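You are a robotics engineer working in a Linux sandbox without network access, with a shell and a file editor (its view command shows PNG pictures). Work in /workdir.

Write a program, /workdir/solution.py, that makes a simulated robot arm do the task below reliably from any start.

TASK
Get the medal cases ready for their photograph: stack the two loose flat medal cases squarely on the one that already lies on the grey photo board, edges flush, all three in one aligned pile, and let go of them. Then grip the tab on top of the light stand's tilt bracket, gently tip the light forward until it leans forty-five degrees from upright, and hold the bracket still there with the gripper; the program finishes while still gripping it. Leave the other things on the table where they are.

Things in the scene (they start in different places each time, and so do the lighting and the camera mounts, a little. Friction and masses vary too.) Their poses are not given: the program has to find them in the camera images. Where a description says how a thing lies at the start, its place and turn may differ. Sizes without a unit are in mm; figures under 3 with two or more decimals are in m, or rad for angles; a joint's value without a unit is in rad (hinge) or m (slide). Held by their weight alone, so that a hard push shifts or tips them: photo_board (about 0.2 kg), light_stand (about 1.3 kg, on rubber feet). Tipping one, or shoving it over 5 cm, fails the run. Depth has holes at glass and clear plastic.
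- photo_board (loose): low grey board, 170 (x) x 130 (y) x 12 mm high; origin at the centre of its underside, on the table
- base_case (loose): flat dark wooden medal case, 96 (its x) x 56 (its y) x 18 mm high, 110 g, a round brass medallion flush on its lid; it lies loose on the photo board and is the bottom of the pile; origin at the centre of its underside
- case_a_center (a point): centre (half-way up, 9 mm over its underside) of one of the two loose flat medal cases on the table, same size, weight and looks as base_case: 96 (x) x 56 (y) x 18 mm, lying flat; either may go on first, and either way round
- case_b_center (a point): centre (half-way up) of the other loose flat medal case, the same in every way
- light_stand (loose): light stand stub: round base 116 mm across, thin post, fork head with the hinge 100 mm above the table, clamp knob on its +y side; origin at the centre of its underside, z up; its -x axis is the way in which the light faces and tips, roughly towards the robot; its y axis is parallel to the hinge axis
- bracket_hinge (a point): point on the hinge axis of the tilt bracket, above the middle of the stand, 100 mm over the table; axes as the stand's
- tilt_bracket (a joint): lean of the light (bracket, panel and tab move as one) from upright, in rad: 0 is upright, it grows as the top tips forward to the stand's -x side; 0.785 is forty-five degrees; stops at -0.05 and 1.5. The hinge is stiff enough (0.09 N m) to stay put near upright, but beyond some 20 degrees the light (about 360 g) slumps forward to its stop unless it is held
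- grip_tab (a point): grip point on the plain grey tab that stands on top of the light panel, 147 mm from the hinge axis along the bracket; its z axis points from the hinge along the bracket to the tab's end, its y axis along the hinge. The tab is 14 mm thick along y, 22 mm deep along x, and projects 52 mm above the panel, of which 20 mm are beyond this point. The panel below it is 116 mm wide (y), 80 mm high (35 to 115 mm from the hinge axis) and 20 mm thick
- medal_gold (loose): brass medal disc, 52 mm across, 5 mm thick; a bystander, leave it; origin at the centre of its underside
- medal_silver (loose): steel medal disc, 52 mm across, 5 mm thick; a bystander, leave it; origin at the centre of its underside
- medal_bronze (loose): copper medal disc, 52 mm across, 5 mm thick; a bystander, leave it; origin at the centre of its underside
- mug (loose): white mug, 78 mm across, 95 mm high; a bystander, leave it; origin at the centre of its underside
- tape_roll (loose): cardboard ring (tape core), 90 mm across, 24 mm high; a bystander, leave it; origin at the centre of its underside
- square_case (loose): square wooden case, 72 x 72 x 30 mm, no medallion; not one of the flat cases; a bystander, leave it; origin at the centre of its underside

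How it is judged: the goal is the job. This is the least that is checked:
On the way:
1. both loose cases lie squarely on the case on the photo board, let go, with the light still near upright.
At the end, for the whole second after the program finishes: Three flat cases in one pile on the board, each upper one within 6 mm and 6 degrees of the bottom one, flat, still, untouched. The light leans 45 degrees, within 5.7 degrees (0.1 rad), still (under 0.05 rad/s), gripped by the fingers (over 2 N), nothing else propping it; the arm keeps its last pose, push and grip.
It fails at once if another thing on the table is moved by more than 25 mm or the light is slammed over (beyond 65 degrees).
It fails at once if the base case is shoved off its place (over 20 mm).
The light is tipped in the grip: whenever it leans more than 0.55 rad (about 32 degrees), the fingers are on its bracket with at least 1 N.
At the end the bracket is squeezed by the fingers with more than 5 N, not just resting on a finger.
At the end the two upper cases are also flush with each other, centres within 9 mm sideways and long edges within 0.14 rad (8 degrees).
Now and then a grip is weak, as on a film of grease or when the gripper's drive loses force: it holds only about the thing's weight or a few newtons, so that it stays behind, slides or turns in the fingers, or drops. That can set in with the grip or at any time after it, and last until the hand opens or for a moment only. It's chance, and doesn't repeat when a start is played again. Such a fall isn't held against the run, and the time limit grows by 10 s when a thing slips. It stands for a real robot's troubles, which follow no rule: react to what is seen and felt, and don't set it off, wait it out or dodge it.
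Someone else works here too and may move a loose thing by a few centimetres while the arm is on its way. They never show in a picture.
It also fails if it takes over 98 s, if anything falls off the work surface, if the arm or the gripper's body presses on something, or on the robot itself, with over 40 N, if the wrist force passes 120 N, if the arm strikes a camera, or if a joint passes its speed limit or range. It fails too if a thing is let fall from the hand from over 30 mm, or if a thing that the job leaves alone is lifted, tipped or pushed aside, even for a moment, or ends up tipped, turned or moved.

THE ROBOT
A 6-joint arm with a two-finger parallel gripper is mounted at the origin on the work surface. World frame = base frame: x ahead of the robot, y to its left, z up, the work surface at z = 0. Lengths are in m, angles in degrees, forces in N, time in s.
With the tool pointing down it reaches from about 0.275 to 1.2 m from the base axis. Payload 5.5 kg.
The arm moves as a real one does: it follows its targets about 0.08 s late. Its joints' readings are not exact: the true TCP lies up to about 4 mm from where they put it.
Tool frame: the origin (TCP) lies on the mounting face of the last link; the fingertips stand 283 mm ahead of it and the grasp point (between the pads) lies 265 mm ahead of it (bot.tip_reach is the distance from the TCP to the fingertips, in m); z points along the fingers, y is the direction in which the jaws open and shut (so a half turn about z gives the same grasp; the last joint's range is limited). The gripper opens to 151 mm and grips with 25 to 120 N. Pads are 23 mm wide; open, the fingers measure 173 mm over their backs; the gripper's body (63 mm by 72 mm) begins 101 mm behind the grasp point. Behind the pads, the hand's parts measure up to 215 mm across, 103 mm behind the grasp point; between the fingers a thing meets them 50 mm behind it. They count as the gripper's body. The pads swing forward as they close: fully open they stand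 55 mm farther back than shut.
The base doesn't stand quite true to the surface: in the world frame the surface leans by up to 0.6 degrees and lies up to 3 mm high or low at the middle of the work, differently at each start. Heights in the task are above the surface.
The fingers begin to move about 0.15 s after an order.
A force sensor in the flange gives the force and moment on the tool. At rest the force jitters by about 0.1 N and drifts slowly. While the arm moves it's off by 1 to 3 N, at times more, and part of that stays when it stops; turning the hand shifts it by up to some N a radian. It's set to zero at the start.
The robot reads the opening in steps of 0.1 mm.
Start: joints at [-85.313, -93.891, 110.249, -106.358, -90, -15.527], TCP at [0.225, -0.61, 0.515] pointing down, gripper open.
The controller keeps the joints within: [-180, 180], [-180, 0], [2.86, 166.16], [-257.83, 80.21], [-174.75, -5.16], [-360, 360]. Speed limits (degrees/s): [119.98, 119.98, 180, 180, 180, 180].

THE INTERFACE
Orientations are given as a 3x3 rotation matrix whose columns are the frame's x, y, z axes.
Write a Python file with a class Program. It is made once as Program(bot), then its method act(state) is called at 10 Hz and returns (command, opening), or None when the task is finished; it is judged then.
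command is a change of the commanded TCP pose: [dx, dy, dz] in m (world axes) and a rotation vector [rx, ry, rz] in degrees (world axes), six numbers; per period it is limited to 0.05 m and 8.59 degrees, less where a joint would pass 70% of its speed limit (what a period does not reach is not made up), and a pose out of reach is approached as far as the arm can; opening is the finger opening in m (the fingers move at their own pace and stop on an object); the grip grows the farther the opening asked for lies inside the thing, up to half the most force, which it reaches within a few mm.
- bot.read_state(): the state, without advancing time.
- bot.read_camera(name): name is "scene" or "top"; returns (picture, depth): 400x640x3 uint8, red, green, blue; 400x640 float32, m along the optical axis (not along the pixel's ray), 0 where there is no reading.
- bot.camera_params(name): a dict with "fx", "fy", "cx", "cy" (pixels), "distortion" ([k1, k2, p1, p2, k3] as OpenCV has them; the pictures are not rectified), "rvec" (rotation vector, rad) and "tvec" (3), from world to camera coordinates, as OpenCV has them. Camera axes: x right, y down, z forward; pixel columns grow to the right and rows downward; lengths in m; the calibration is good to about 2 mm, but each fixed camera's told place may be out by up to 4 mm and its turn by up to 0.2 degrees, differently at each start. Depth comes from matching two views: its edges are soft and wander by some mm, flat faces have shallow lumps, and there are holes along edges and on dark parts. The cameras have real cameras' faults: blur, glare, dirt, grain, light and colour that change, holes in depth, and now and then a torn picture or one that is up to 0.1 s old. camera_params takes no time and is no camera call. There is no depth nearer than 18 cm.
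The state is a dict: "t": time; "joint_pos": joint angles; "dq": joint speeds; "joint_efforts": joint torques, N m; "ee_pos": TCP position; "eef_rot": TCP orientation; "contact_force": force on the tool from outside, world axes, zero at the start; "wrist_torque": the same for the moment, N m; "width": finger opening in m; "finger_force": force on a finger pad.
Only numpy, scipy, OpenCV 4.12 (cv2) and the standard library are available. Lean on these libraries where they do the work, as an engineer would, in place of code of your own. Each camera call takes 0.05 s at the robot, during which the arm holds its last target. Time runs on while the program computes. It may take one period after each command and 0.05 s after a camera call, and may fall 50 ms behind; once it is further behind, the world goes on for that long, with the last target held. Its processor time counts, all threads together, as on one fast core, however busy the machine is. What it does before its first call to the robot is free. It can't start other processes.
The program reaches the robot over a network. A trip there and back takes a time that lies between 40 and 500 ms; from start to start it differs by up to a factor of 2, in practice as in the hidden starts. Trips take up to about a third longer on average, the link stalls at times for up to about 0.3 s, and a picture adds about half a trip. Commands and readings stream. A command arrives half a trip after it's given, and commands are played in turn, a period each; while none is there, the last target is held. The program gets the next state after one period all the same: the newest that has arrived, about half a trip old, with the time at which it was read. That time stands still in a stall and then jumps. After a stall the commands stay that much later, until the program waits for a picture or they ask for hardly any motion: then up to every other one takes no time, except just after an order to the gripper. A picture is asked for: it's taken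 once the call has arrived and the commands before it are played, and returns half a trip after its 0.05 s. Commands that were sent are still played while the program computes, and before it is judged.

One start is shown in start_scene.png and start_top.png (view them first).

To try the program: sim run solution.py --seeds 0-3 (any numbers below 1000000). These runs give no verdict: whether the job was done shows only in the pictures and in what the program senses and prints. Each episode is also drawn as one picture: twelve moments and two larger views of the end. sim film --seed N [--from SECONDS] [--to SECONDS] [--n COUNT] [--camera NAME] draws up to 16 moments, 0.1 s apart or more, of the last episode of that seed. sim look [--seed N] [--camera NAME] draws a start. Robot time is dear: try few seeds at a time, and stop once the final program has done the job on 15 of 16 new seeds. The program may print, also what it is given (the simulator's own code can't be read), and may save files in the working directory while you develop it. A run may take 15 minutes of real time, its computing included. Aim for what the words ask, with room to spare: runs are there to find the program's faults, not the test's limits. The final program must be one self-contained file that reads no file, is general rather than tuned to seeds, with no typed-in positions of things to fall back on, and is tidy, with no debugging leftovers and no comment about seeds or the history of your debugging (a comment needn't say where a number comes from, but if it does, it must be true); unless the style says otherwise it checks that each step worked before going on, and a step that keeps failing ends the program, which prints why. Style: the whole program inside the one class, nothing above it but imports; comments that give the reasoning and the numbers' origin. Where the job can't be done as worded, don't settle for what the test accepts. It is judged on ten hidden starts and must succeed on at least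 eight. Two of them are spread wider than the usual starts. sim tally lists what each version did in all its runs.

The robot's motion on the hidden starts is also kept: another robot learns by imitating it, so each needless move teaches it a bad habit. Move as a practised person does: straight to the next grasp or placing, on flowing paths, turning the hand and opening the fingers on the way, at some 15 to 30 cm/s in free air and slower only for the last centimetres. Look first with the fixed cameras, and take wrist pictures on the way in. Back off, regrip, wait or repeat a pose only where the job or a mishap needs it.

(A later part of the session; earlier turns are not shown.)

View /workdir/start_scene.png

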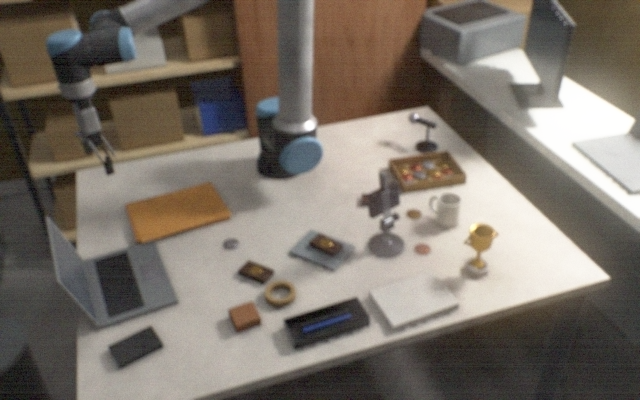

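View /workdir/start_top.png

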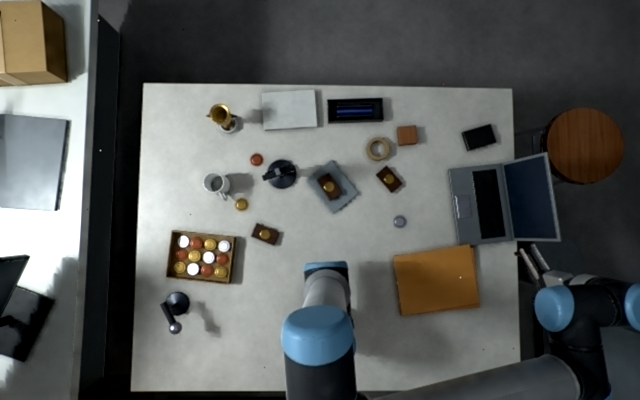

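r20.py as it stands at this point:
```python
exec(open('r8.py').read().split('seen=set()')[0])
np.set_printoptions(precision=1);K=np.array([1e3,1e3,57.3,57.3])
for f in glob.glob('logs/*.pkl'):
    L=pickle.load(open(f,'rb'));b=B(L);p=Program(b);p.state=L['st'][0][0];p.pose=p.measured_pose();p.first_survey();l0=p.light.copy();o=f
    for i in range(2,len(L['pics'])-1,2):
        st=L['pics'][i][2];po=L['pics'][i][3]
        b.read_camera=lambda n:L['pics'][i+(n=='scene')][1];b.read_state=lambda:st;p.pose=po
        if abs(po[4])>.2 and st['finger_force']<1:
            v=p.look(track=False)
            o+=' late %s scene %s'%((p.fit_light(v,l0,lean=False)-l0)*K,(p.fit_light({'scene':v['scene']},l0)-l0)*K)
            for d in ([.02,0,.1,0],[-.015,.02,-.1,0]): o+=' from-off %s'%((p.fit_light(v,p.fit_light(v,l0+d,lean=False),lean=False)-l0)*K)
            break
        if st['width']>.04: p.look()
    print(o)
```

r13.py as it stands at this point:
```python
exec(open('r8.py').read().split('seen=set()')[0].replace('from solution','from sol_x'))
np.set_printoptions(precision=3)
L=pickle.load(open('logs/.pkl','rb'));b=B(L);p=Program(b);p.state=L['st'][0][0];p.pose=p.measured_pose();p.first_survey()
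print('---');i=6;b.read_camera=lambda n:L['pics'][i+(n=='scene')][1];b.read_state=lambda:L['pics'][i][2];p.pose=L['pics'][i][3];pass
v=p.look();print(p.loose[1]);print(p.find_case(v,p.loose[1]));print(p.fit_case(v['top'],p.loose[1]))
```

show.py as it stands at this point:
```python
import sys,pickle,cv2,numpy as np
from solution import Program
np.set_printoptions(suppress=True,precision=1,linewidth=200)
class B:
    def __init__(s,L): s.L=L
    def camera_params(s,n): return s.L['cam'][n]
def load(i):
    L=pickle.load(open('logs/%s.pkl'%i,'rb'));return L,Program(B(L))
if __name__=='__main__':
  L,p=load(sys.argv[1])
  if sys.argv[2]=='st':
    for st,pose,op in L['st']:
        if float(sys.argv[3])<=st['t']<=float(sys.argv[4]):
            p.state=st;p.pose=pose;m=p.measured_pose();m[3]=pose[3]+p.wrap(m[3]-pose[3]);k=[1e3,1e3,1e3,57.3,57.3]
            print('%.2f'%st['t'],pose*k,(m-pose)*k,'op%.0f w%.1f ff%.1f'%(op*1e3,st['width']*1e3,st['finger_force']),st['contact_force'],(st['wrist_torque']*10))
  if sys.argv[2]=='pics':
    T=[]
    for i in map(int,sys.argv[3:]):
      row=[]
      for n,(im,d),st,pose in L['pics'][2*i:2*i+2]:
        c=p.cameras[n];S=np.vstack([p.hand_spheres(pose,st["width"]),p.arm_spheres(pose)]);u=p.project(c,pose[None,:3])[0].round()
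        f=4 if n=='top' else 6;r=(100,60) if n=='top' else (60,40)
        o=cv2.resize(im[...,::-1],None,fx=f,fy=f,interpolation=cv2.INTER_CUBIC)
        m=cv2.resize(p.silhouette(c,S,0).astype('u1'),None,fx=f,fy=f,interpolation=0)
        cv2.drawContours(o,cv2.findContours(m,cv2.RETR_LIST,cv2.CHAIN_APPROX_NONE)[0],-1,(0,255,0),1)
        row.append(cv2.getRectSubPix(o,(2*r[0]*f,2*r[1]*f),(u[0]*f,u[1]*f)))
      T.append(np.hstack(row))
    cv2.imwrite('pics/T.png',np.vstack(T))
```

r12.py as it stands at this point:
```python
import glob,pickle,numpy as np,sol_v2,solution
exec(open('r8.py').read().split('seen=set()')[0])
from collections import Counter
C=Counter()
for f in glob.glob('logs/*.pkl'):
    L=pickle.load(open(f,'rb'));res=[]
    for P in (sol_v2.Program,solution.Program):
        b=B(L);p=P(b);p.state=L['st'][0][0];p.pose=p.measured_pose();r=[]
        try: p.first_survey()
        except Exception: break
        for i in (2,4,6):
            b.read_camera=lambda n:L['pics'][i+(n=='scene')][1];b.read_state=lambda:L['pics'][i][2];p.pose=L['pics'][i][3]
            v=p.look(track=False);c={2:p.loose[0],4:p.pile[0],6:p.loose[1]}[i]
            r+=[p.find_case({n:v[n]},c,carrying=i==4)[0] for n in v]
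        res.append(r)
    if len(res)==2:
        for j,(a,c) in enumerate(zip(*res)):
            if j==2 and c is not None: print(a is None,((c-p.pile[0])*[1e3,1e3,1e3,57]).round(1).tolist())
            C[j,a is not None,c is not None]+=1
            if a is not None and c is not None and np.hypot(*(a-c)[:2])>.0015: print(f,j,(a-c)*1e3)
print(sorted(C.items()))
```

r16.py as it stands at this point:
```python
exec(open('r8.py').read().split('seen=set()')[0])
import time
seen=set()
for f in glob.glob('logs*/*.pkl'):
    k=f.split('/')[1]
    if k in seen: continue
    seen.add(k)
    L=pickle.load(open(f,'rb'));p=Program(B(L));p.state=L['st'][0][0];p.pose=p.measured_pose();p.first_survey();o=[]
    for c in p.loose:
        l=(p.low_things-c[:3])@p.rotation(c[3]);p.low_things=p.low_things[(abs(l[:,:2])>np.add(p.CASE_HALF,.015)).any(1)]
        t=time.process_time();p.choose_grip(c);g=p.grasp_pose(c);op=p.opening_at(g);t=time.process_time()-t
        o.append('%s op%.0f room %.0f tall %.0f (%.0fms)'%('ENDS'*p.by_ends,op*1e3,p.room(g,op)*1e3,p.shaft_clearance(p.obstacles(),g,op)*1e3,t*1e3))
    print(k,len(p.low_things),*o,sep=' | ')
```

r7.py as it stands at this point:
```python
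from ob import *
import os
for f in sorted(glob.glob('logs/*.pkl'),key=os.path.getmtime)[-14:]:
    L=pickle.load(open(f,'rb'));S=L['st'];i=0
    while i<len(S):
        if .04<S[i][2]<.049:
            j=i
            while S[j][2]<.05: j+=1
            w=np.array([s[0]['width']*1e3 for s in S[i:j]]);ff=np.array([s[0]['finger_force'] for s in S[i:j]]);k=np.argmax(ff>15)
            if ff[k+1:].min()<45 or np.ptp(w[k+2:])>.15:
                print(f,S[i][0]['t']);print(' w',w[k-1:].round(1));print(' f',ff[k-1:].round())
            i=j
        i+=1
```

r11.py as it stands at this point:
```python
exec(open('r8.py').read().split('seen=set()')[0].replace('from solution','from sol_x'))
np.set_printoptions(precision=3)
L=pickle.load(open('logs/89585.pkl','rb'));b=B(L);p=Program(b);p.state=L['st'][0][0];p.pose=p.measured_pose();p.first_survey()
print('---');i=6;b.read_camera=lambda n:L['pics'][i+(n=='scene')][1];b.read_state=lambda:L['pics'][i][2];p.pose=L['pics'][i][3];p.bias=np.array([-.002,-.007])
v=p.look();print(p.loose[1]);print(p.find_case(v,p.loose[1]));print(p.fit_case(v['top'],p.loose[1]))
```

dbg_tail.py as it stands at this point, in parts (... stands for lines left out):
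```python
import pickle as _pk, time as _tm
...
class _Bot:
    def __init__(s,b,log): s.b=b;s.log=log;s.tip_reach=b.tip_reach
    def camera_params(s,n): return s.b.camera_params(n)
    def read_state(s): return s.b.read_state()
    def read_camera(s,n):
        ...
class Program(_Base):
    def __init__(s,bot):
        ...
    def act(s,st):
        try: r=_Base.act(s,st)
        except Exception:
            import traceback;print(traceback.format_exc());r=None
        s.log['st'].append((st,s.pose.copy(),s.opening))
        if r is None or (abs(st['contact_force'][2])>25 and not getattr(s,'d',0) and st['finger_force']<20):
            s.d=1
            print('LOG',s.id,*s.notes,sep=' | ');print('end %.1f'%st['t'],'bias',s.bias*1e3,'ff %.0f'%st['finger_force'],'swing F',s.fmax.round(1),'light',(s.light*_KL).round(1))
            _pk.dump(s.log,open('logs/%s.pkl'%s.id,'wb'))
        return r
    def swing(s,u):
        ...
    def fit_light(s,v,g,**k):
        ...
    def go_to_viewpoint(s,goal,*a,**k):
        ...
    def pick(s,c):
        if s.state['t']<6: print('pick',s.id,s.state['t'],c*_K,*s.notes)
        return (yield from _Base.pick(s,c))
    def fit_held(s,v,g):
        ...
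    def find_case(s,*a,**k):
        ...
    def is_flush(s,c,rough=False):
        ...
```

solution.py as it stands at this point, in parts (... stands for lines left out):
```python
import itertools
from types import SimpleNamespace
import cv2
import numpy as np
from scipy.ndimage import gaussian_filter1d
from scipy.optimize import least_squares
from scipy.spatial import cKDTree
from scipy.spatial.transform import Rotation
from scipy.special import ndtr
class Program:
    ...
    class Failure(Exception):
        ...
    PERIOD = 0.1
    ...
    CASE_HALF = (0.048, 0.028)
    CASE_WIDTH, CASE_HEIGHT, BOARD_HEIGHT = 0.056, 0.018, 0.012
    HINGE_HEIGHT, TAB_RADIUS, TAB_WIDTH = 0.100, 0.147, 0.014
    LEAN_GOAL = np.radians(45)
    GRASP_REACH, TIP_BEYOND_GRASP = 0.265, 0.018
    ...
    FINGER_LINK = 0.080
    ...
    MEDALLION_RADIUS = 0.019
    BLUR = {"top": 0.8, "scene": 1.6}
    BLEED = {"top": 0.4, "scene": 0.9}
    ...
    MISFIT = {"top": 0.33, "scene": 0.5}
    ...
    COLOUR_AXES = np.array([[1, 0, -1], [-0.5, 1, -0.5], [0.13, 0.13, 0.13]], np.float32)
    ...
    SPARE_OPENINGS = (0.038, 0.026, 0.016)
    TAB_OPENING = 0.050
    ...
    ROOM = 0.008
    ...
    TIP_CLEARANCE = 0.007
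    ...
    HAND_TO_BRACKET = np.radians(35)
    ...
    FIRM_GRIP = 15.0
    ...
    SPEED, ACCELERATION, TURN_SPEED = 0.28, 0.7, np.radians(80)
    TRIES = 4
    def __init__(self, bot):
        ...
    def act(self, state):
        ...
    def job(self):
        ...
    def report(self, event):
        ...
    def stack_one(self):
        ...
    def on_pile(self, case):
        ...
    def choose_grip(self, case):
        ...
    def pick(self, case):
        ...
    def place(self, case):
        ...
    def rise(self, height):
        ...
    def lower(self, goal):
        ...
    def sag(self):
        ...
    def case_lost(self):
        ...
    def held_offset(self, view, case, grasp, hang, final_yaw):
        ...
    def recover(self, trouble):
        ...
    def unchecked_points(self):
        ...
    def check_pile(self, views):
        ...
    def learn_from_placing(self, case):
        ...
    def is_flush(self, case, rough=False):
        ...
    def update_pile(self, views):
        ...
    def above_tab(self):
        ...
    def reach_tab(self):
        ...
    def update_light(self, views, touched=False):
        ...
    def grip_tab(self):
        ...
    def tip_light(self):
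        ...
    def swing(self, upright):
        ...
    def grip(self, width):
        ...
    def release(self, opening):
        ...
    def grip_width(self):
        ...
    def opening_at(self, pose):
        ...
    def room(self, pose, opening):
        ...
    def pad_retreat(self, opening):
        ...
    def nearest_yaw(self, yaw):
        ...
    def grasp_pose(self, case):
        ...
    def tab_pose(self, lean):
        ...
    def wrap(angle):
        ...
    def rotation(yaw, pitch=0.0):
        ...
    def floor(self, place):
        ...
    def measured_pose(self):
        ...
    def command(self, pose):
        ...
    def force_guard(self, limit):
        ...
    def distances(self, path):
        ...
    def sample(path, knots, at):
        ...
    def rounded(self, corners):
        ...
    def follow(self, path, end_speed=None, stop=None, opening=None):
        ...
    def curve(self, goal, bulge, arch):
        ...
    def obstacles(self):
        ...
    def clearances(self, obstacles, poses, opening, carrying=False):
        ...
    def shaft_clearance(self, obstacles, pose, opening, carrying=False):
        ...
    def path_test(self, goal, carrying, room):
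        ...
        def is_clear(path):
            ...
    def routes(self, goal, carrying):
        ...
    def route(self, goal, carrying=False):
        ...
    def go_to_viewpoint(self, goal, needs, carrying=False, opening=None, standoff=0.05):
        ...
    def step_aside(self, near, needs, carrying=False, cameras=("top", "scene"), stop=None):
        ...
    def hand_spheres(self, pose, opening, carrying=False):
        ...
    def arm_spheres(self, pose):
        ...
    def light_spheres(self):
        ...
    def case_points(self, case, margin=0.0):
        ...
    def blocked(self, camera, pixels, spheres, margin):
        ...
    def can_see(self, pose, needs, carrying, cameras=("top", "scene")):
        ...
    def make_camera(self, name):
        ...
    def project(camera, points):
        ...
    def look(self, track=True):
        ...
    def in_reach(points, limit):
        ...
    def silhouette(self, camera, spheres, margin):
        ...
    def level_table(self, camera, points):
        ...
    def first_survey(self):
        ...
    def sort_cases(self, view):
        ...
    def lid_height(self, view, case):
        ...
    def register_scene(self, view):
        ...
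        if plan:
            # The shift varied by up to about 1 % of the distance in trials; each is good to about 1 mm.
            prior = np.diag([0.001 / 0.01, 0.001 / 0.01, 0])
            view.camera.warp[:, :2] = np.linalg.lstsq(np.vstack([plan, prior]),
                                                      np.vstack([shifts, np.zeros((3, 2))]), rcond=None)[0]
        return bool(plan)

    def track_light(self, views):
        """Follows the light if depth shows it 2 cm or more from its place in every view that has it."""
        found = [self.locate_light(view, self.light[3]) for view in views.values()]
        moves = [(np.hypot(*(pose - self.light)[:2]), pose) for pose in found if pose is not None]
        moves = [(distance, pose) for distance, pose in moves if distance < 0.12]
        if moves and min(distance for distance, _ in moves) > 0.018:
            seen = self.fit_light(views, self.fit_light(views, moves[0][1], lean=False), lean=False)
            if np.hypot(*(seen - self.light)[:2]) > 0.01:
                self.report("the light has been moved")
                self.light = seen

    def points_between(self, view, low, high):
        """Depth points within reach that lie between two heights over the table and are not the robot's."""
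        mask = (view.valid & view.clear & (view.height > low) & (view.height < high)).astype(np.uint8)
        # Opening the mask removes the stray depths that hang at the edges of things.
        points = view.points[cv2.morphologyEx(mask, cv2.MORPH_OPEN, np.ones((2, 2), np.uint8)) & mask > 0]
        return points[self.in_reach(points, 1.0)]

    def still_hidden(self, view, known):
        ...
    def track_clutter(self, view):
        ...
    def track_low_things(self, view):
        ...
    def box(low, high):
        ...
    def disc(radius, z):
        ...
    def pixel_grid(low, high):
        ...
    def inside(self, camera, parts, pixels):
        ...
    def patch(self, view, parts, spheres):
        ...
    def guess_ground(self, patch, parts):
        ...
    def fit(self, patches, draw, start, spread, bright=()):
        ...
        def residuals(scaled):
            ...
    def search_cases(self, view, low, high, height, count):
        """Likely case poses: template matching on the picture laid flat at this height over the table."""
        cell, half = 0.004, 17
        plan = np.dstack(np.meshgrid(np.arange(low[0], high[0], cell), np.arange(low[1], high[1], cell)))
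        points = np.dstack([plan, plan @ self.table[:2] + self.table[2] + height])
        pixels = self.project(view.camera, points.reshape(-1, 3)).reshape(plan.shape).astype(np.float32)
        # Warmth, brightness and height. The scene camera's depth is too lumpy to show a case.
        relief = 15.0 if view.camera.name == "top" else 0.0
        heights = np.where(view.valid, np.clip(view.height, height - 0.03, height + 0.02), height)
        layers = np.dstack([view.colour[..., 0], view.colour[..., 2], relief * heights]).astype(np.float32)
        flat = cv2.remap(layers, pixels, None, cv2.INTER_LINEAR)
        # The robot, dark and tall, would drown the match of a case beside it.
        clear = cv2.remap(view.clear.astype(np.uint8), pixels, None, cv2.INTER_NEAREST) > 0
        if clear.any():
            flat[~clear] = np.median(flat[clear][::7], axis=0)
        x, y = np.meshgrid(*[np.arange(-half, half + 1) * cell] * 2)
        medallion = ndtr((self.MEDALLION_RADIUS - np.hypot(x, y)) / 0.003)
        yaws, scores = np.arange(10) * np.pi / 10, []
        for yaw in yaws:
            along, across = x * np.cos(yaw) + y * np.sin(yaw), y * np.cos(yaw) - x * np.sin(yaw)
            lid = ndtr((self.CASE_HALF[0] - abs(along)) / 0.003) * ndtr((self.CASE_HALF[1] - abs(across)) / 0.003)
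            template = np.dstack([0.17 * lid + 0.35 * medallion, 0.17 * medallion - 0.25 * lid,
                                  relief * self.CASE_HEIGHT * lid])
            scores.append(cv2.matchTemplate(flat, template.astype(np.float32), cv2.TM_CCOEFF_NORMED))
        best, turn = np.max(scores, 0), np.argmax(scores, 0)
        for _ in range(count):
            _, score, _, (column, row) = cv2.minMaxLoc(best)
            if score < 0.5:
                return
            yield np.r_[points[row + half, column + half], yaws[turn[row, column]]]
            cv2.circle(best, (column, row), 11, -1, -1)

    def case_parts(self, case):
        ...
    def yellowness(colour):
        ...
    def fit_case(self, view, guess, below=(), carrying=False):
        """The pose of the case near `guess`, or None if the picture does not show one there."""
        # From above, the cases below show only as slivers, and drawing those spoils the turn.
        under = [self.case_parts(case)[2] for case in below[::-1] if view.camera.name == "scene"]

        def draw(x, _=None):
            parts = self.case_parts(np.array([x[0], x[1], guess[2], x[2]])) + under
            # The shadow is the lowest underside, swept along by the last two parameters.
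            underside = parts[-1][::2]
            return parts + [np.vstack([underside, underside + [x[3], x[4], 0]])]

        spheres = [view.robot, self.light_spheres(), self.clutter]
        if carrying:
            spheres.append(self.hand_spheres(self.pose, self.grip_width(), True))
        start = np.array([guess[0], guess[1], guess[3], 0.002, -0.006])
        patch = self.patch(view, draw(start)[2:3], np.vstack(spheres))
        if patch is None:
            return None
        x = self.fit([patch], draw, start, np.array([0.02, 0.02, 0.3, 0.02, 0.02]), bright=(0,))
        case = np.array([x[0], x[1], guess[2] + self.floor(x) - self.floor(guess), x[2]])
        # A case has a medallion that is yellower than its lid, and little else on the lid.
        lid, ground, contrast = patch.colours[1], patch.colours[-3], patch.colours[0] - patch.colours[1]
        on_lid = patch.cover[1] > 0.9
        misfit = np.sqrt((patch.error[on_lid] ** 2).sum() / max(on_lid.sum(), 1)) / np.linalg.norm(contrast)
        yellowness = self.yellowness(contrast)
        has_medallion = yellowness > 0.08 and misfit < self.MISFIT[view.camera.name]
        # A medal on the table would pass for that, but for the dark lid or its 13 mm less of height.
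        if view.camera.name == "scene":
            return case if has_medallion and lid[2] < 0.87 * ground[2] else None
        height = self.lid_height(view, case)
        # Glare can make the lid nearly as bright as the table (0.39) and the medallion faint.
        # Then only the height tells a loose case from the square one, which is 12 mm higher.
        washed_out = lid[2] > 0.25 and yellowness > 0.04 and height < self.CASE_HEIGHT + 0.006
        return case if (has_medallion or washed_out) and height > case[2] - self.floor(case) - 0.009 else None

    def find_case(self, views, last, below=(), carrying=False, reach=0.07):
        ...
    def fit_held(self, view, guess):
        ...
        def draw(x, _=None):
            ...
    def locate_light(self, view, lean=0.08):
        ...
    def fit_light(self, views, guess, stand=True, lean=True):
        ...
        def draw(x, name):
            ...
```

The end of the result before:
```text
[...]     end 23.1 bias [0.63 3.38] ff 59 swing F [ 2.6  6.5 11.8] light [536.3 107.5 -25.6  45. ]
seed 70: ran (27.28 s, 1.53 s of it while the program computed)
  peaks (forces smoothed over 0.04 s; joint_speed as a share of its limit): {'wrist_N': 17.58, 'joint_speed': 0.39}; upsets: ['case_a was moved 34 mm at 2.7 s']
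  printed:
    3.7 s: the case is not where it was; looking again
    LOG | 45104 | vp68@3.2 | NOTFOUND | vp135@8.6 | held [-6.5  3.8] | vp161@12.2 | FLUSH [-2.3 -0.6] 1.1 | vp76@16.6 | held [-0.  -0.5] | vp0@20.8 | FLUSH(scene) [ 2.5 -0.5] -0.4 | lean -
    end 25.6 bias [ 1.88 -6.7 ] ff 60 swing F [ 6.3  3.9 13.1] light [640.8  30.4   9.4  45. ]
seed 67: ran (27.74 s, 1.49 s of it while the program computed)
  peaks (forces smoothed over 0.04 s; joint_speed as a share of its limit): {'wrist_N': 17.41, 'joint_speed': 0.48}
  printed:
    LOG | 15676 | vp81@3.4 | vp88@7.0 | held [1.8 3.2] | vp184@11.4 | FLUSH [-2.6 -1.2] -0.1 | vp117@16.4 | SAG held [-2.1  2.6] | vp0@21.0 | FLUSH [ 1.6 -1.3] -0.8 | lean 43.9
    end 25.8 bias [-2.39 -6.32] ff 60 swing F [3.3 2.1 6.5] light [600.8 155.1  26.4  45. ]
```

```bash
cd /workdir && python - <<'E'
exec(open('ed.py').read())
B('''    def track_light''','''    def points_between''','''    def track_light(self, views):
        """Follows the light if the top camera has it in full view and shows it 15 mm or more from
        its place; depth alone misplaces it by up to 10 mm."""
        top = views["top"]
        if self.blocked(top.camera, self.project(top.camera, self.light_spheres()[:, :3]), top.robot, 5).any():
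            return
        found = self.locate_light(top, self.light[3])
        if found is not None and 0.015 < np.hypot(*(found - self.light)[:2]) < 0.12:
            seen = self.fit_light(views, self.fit_light(views, found, lean=False), lean=False)
            if np.hypot(*(seen - self.light)[:2]) > 0.01:
                self.report("the light has been moved")
                self.light = seen

''')
W()
E
python r20.py | grep -c moved; sed 's/^        has_medallion = /        print("  fit",view.camera.name,x,lid,ground,contrast,misfit)\n&/; s/^            if score < 0.5:/            print("score",score,points[row+half,column+half])\n&/' solution.py > sol_x.py; sed 's/89585/45104/; s/p.bias=np.array(\[-.002,-.007\])/pass/; s/i=6/i=2/; s/loose\[1\]/loose[0]/g' r11.py > r13.py; python r13.py | sed -n '/---/,$p'; python show.py 45104 pics 1
```

View /workdir/pics/T.png

```text
0
---
[ 0.589 -0.381  0.015  1.752]
score 0.47883403301239014 [ 0.573 -0.413  0.015]
(None, None)
None
```

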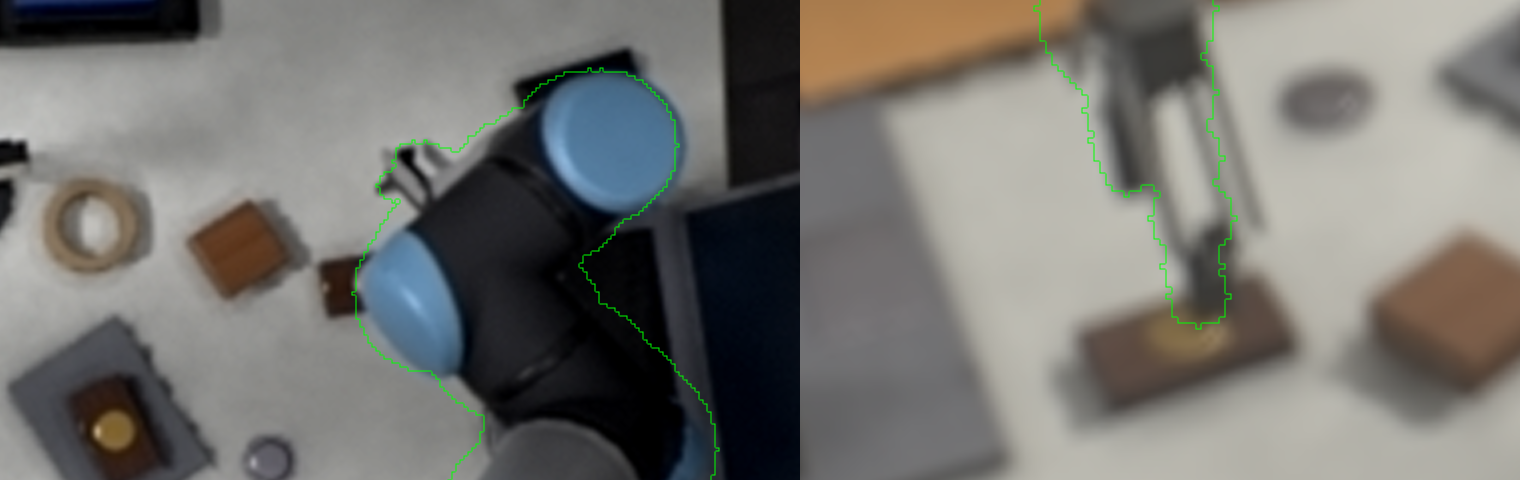

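```bash
cd /workdir && cp solution.py sol_v2.py && python - <<'E'
exec(open('ed.py').read())
R("            if score < 0.5:\n","            if score < 0.4:  # a case scores about 0.8 in full view, and 0.45 when partly hidden\n")
W()
E
sed 's/^        has_medallion = /        print("  fit",view.camera.name,x,lid,ground,contrast,misfit)\n&/' solution.py > sol_x.py; python r13.py | sed -n '/---/,$p'; python r12.py | tail -3; python r16.py | wc -l
```

```text
---
[ 0.589 -0.381  0.015  1.752]
  fit scene [ 0.56  -0.381 -0.224 -0.006 -0.028] [ 0.073 -0.02   0.152] [-0.008  0.002  0.393] [0.196 0.034 0.059] 0.17954280603835746
  fit scene [ 0.556 -0.364 -0.114 -0.004 -0.036] [ 0.084 -0.014  0.146] [-0.008  0.003  0.395] [ 0.081 -0.012  0.029] 0.5208248187356197
(None, None)
None
False [0.2, -0.1, -0.0, -0.1]
False [-0.2, -0.2, -0.0, 3.2]
[((0, False, False), 30), ((0, True, True), 1), ((1, False, False), 1), ((1, True, True), 30), ((2, False, False), 7), ((2, True, True), 24), ((3, False, False), 2), ((3, True, True), 29), ((4, False, False), 11), ((4, True, True), 20), ((5, False, False), 12), ((5, True, True), 19)]
45
```

```bash
cd /workdir && cp sol_v2.py solution.py && python - <<'E'
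exec(open('ed.py').read())
R("            if score < 0.5:\n","            if score < 0.5:  # a case in full view scores about 0.7 to 0.8; weaker matches mislead the fit\n")
W()
E
python -m pyflakes solution.py; awk 'length>119{print FNR}' solution.py; md5sum solution.py; sim run solution.py --seeds 76-83 | grep -v drawn; sim run solution.py --seeds 84-91 | grep -v drawn
```

```text
a857772494e60815fbb0196ed42a8127  solution.py
seed 76: ran (31.47 s, 1.97 s of it while the program computed)
  peaks (forces smoothed over 0.04 s; joint_speed as a share of its limit): {'wrist_N': 18.88, 'joint_speed': 0.35}; upsets: ['case_a was moved 20 mm at 9.5 s']
  printed:
    10.1 s: the case is not flush; setting it again
    13.9 s: the case is not squarely between the fingers; looking again
seed 77: ran (24.36 s, 1.5 s of it while the program computed)
  peaks (forces smoothed over 0.04 s; joint_speed as a share of its limit): {'wrist_N': 15.74, 'joint_speed': 0.35}
seed 78: ran (23.87 s, 1.58 s of it while the program computed)
  peaks (forces smoothed over 0.04 s; joint_speed as a share of its limit): {'wrist_N': 14.34, 'joint_speed': 0.31}; upsets: ['case_a was moved 18 mm at 2.1 s']
seed 79: ran (25.67 s, 1.49 s of it while the program computed)
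  peaks (forces smoothed over 0.04 s; joint_speed as a share of its limit): {'wrist_N': 16.67, 'joint_speed': 0.42}; upsets: ['case_a was moved 28 mm at 2.7 s']
seed 80: ran (29.24 s, 2.38 s of it while the program computed)
  peaks (forces smoothed over 0.04 s; joint_speed as a share of its limit): {'wrist_N': 15.88, 'joint_speed': 0.38}; upsets: ['case_a was moved 27 mm at 7.4 s']
  printed:
    12.9 s: the case stayed behind
seed 81: ran (25.32 s, 1.52 s of it while the program computed)
  peaks (forces smoothed over 0.04 s; joint_speed as a share of its limit): {'wrist_N': 14.71, 'joint_speed': 0.4}
seed 82: ran (24.74 s, 1.5 s of it while the program computed)
  peaks (forces smoothed over 0.04 s; joint_speed as a share of its limit): {'wrist_N': 17.23, 'joint_speed': 0.43}; upsets: ['case_a was moved 34 mm at 2.1 s']
seed 83: ran (34.31 s, 1.6 s of it while the program computed)
  peaks (forces smoothed over 0.04 s; joint_speed as a share of its limit): {'wrist_N': 18.1, 'joint_speed': 0.49}; upsets: ['case_a was moved 24 mm at 2.8 s']
  printed:
    19.5 s: the pile does not look flush; looking again
8 run
seed 84: stopped at 12.00 s: the force at the wrist passed 120 N (12.0 s, 1.14 s of it while the program computed)
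  peaks (forces smoothed over 0.04 s; joint_speed as a share of its limit): {'wrist_N': 120.62, 'joint_speed': 0.27}
seed 85: ran (28.08 s, 1.53 s of it while the program computed)
  peaks (forces smoothed over 0.04 s; joint_speed as a share of its limit): {'wrist_N': 14.19, 'joint_speed': 0.33}
  printed:
    6.3 s: the case fell from the fingers; looking again
seed 86: ran (24.07 s, 1.57 s of it while the program computed)
  peaks (forces smoothed over 0.04 s; joint_speed as a share of its limit): {'wrist_N': 16.53, 'joint_speed': 0.47}
seed 87: ran (25.82 s, 1.75 s of it while the program computed)
  peaks (forces smoothed over 0.04 s; joint_speed as a share of its limit): {'wrist_N': 18.56, 'joint_speed': 0.35}; upsets: ['case_a was moved 30 mm at 6.7 s']
seed 88: ran (49.52 s, 2.36 s of it while the program computed)
  peaks (forces smoothed over 0.04 s; joint_speed as a share of its limit): {'wrist_N': 17.24, 'joint_speed': 0.4}; upsets: ['case_a was moved 24 mm at 7.9 s']
  printed:
    10.8 s: the case is not flush; setting it again
    24.2 s: the case is not flush; setting it again
    29.7 s: the case is not flush; setting it again
    35.5 s: the case is not flush; setting it again
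    39.8 s: the case is not squarely between the fingers; looking again
seed 89: ran (31.03 s, 1.68 s of it while the program computed)
  peaks (forces smoothed over 0.04 s; joint_speed as a share of its limit): {'wrist_N': 119.68, 'joint_speed': 0.45}; upsets: ['case_a was moved 17 mm at 16.4 s']
  printed:
    7.9 s: the case is not squarely between the fingers; looking again
seed 90: ran (23.77 s, 1.72 s of it while the program computed)
  peaks (forces smoothed over 0.04 s; joint_speed as a share of its limit): {'wrist_N': 17.18, 'joint_speed': 0.43}; upsets: ['case_a was moved 30 mm at 2.2 s']
seed 91: ran (27.92 s, 1.72 s of it while the program computed)
  peaks (forces smoothed over 0.04 s; joint_speed as a share of its limit): {'wrist_N': 19.53, 'joint_speed': 0.45}; upsets: ['case_a was moved 15 mm at 2.8 s']
8 run
```

```bash
cd /workdir && python - <<'E'
s=open('dbg_tail.py').read()
s=s.replace("        if s.state['t']<6: print('pick',s.id,s.state['t'],c*_K,*s.notes)\n","        g=s.grasp_pose(c);s.notes.append('pick@%.1f %s%s op%.0f room%.0f'%(s.state['t'],(c*_K).round(1),'ENDS'*s.by_ends,s.opening_at(g)*1e3,s.room(g,s.opening_at(g))*1e3))\n        if 9<s.state['t']<13: print(s.id,*s.notes,sep=' | ');_pk.dump(s.log,open('logs/%s.pkl'%s.id,'wb'))\n")
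s=s.replace("(abs(st['contact_force'][2])>25 and not getattr(s,'d',0) and st['finger_force']<20)","False").replace("<24:","<40:")
open('dbg_tail.py','w').write(s)
E
cat solution.py dbg_tail.py > dbg.py; for n in 84 89 88 76; do sim run dbg.py --seeds $n | grep -v -e drawn -e '^1 run' > o$n.txt & done; wait; cat o84.txt o89.txt o88.txt o76.txt
```

```text
seed 84: stopped at 12.37 s: the force at the wrist passed 120 N (12.37 s, 1.31 s of it while the program computed)
  peaks (forces smoothed over 0.04 s; joint_speed as a share of its limit): {'wrist_N': 121.72, 'joint_speed': 0.26}
  printed:
    64028 | vp55@3.4 | pick@3.7 [ 403.6 -250.9   17.1    0.7] op94 room19 | vp102@6.0 | held [0.5 4.1] | vp69@10.5 | FLUSH [-2.2  0.1] 0.4 | MOVED(scene)@10.8 [ 12.  -2.   0. -75.] | pick@10.8 [484.3 309.8  18.9  96.7] op94 room58
seed 89: ran (24.22 s, 1.7 s of it while the program computed)
  peaks (forces smoothed over 0.04 s; joint_speed as a share of its limit): {'wrist_N': 13.87, 'joint_speed': 0.35}; upsets: ['case_a was moved 17 mm at 9.8 s']
  printed:
    83980 | vp55@3.5 | pick@3.9 [ 611.2 -305.7   15.2   71.1] op94 room22 | vp119@7.0 | held [1.5 3.9] | vp60@10.6 | FLUSH(scene) [-1.  -0.6] 1.0 | MOVED(scene)@11.0 [ 12. -13.  -0.  -0.] | pick@11.0 [562.2 152.7  18.1  24.6] op94 room53
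    LOG | 83980 | vp55@3.5 | pick@3.9 [ 611.2 -305.7   15.2   71.1] op94 room22 | vp119@7.0 | held [1.5 3.9] | vp60@10.6 | FLUSH(scene) [-1.  -0.6] 1.0 | MOVED(scene)@11.0 [ 12. -13.  -0.  -0.] | pick@11.0 [562.2 152.7  18.1  24.6] op94 room53 | vp69@13.9 | held [-0.8  1.9] | vp0@17.6 | FLUSH(scene) [-0.2 -0.5] 2.3 | lean -
    end 22.5 bias [-3.27 -3.8 ] ff 61 swing F [ 4.3  5.  11.5] light [674.3   4.9   6.7  45. ]
seed 88: ran (30.13 s, 1.84 s of it while the program computed)
  peaks (forces smoothed over 0.04 s; joint_speed as a share of its limit): {'wrist_N': 17.23, 'joint_speed': 0.32}; upsets: ['case_a was moved 24 mm at 8.0 s']
  printed:
    10.8 s: the case is not flush; setting it again
    86014 | vp68@3.3 | pick@3.7 [ 572.4 -339.8   15.6  139.5] op94 room62 | vp147@7.0 | SAG held [5.1 5.9] | vp107@10.5 | FLUSH [3.2 2.5] -7.5 | pick@10.8 [448.9   4.2  47.2  15.2] op94 room117
    LOG | 86014 | vp68@3.3 | pick@3.7 [ 572.4 -339.8   15.6  139.5] op94 room62 | vp147@7.0 | SAG held [5.1 5.9] | vp107@10.5 | FLUSH [3.2 2.5] -7.5 | pick@10.8 [448.9   4.2  47.2  15.2] op94 room117 | vp107@15.9 | FLUSH [ 0.4 -1.7] -3.7 | MOVED(scene)@16.2 [-24.   2.  -0.  -1.] | pick@16.2 [475.8 224.6  18.6  83.7] op94 room100 | vp134@19.9 | SAG held [3.8 0.8] | vp64@23.7 | FLUSH [3.8 0.5] 0.0 | lean -
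    end 28.5 bias [-1.97 -6.42] ff 59 swing F [6.7 4.7 9. ] light [650.2  28.    1.4  45. ]
seed 76: ran (25.11 s, 2.06 s of it while the program computed)
  peaks (forces smoothed over 0.04 s; joint_speed as a share of its limit): {'wrist_N': 14.56, 'joint_speed': 0.26}; upsets: ['case_a was moved 20 mm at 9.8 s']
  printed:
    17961 | vp82@3.3 | pick@3.7 [ 475.7 -369.5   17.8  128.3] op94 room55 | vp104@6.8 | held [2.8 6.3] | vp164@10.1 | FLUSH [-1.8  0.4] 3.0 | MOVED(top)@10.5 [16. 11.  0.  0.] | pick@10.5 [536.4 246.9  17.1  -4.4] op94 room31
    LOG | 17961 | vp82@3.3 | pick@3.7 [ 475.7 -369.5   17.8  128.3] op94 room55 | vp104@6.8 | held [2.8 6.3] | vp164@10.1 | FLUSH [-1.8  0.4] 3.0 | MOVED(top)@10.5 [16. 11.  0.  0.] | pick@10.5 [536.4 246.9  17.1  -4.4] op94 room31 | vp93@14.7 | held [-2.6  2.1] | vp0@18.9 | FLUSH(scene) [-0.7  0.3] -1.7 | lean 43.7
    end 23.2 bias [-3.18 -5.17] ff 60 swing F [ 5.3  1.9 18.8] light [621.7 137.4  -8.2  45. ]
```

```bash
cd /workdir && ls -t pics/film_*_{89,88,76,83}.png; python show.py 64028 pics 3; sed 's/^        has_medallion = /        print("  fit",view.camera.name,x,lid,ground,contrast,misfit)\n&/; s/^            if score < 0.5:/            print("score",score,points[row+half,column+half],yaws[turn[row,column]])\n&/' solution.py > sol_x.py; sed 's/89585/64028/; s/p.bias=np.array(\[-.002,-.007\])/p.bias=np.array([0,-.004])/' r11.py > r13.py; python r13.py | sed -n '/---/,$p'
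```

View /workdir/pics/T.png

```text
pics/film_135_88.png
pics/film_132_76.png
pics/film_134_89.png
pics/film_131_89.png
pics/film_131_88.png
pics/film_123_83.png
pics/film_123_76.png
---
[0.473 0.312 0.019 2.987]
score 0.7653899192810059 [0.501 0.308 0.019] 1.5707963267948966
  fit scene [ 0.486  0.31   1.656 -0.02  -0.008] [ 0.13  -0.005  0.22 ] [0.04  0.006 0.371] [ 0.298  0.03  -0.005] 0.16716847740484622
  fit scene [ 0.484  0.31   1.675 -0.008 -0.002] [ 0.132 -0.005  0.213] [0.034 0.005 0.381] [0.301 0.033 0.004] 0.1552159508588612
(array([0.484, 0.31 , 0.019, 1.675]), 'scene')
None
```

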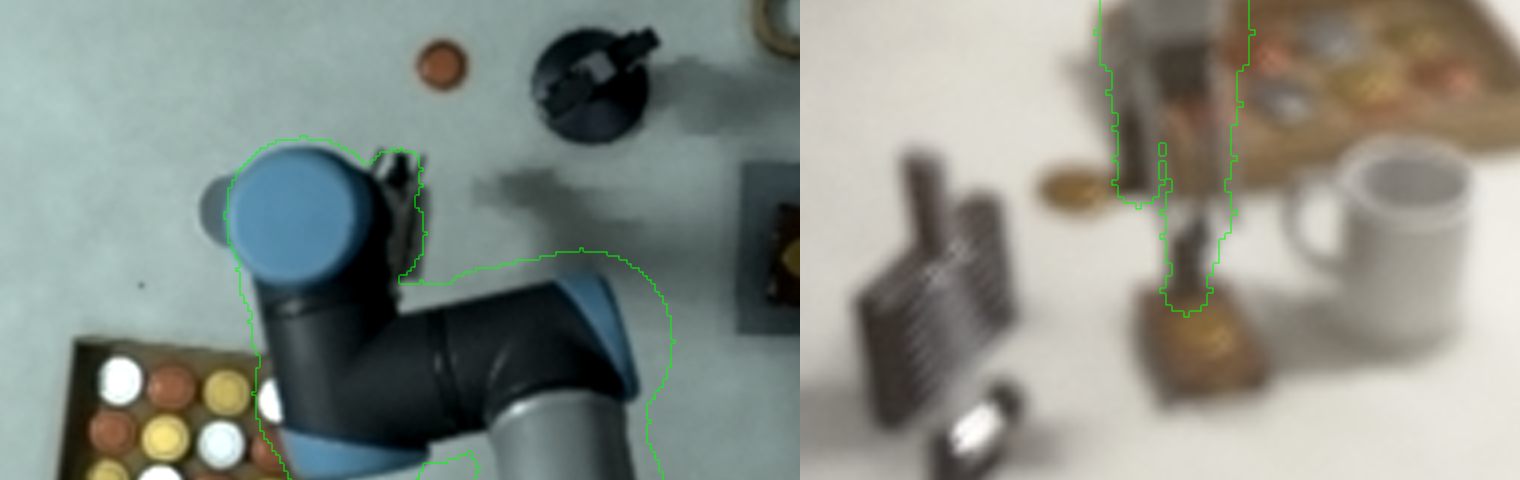

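View /workdir/pics/film_131_89.png

View /workdir/pics/film_131_88.png

```bash
cd /workdir && md5sum solution.py; python show.py 83980 pics 1; cp pics/T.png pics/T1.png; python show.py 86014 pics 2 3;  python -c "
import cv2,numpy as np
cv2.imwrite('pics/T.png',np.vstack([cv2.imread('pics/T1.png'),cv2.imread('pics/T.png')]))"; sed 's/89585/83980/; s/p.bias=np.array(\[-.002,-.007\])/pass/; s/i=6/i=2/; s/loose\[1\]/loose[0]/g' r11.py > r13.py; python r13.py | sed -n '/---/,$p'; python r7.py | grep -A2 86014
```

View /workdir/pics/T.png

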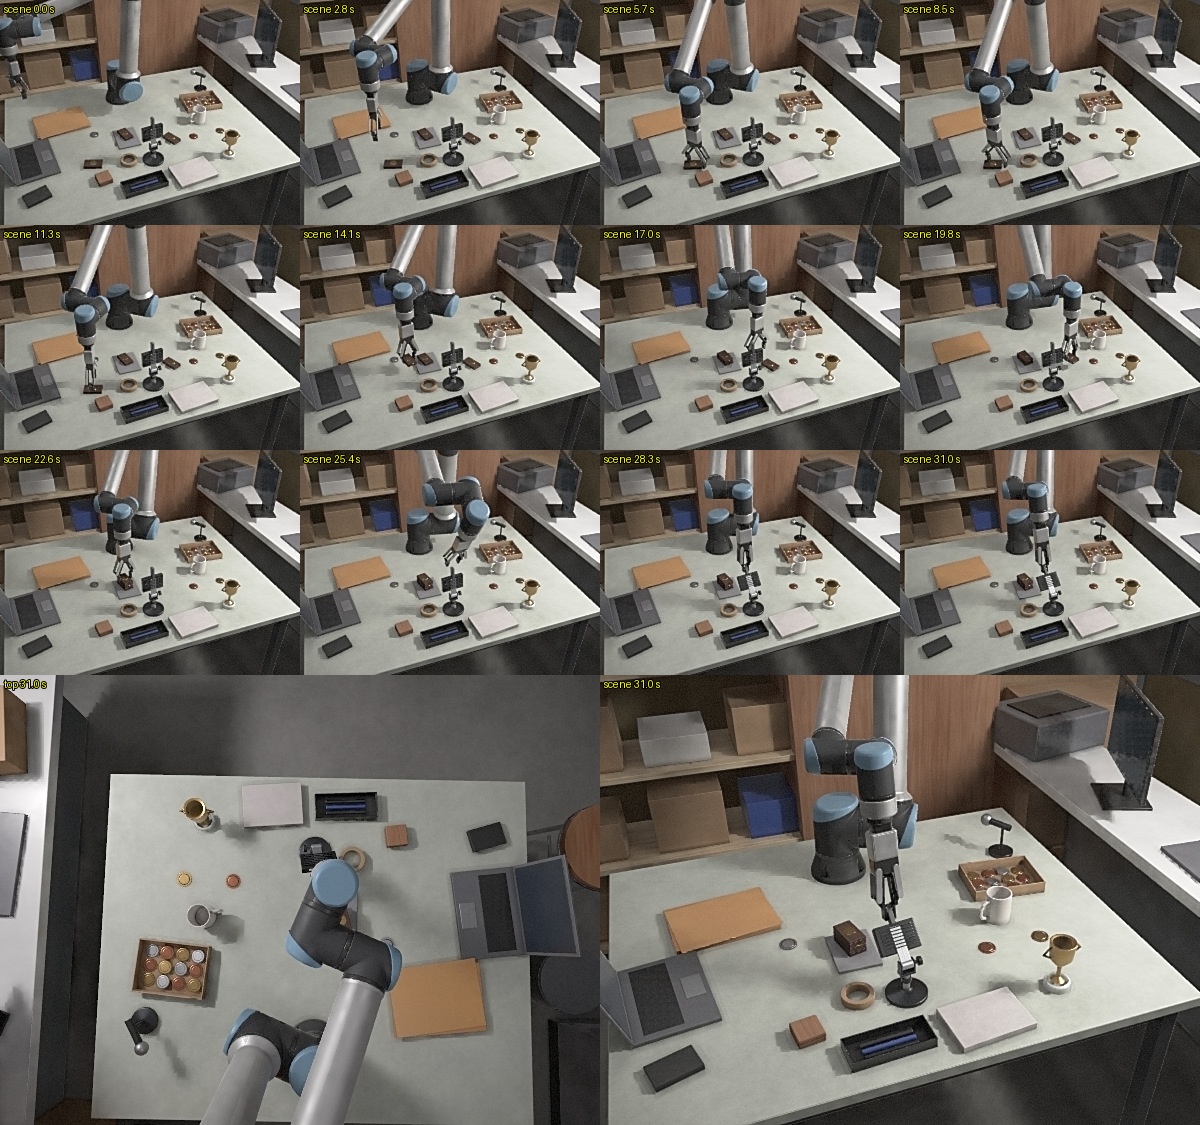

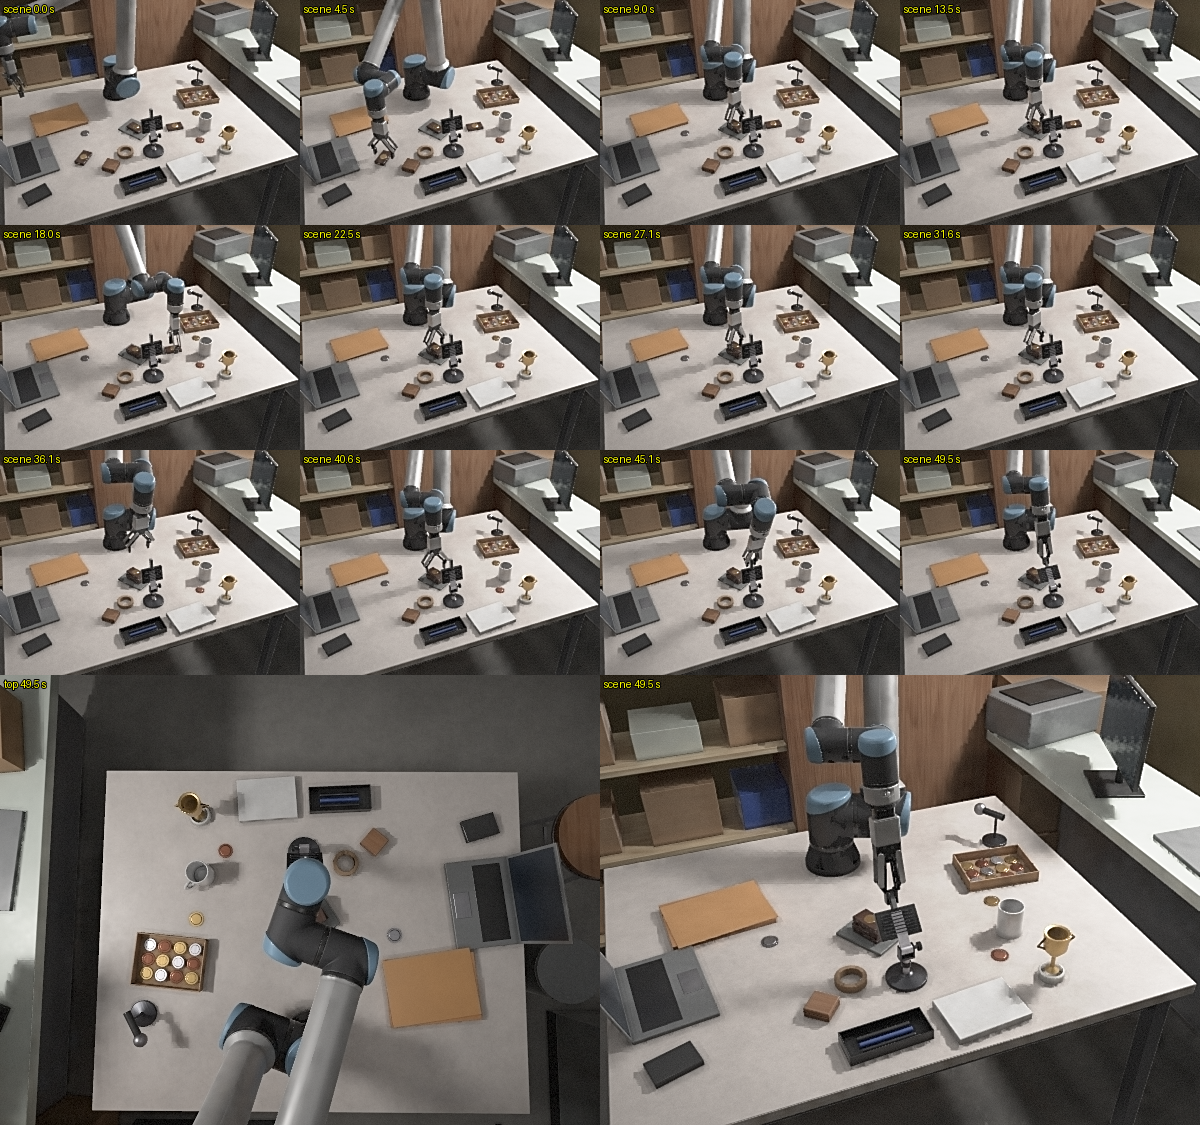

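```text
a857772494e60815fbb0196ed42a8127  solution.py
---
[ 0.611 -0.306  0.015  1.241]
score 0.6056076288223267 [ 0.623 -0.286  0.015] 2.199114857512855
  fit scene [ 0.614 -0.305  1.247  0.031 -0.057] [ 0.145 -0.033  0.126] [ 0.068 -0.003  0.313] [0.13  0.05  0.061] 0.15325066333466636
  fit scene [ 0.612 -0.306  1.213  0.001 -0.004] [ 0.141 -0.033  0.128] [0.003 0.005 0.328] [0.14  0.052 0.062] 0.1614150216768365
(array([ 0.612, -0.306,  0.015,  1.213]), 'scene')
None
logs/86014.pkl 4.6583
 w [70.4 53.9 53.2 53.2 53.2 53.2 53.2 53.2 53.2 54.8 55.6 52.7 52.7 52.7 52.7 52.7 52.7 52.7 52.7 52.7 52.7 52.7 52.7 52.7 52.7 52.7 52.7 52.7 52.7 52.7 52.7 52.7]
 f [ 0. 49. 64. 63. 63. 63. 63. 63. 63. 31.  9. 67. 67. 67. 67. 67. 67. 67. 67. 67. 67. 67. 67. 67. 67. 67. 67. 67. 67. 67. 67. 67.]
logs/86014.pkl 17.525
 w [67.7 53.4 53.3 53.3 53.3 53.2 55.6 52.7 52.7 52.7 52.7 52.7 52.7 52.7 52.7 52.7 52.7 52.7 52.7 52.7 52.7 52.7 52.7 52.7 52.7 52.7 52.7 52.7 52.7 52.7 52.7 52.7]
 f [ 0. 61. 63. 63. 63. 64. 11. 70. 67. 67. 67. 67. 67. 67. 67. 67. 67. 67. 67. 67. 67. 67. 67. 67. 67. 67. 67. 67. 67. 67. 67. 67.]
```

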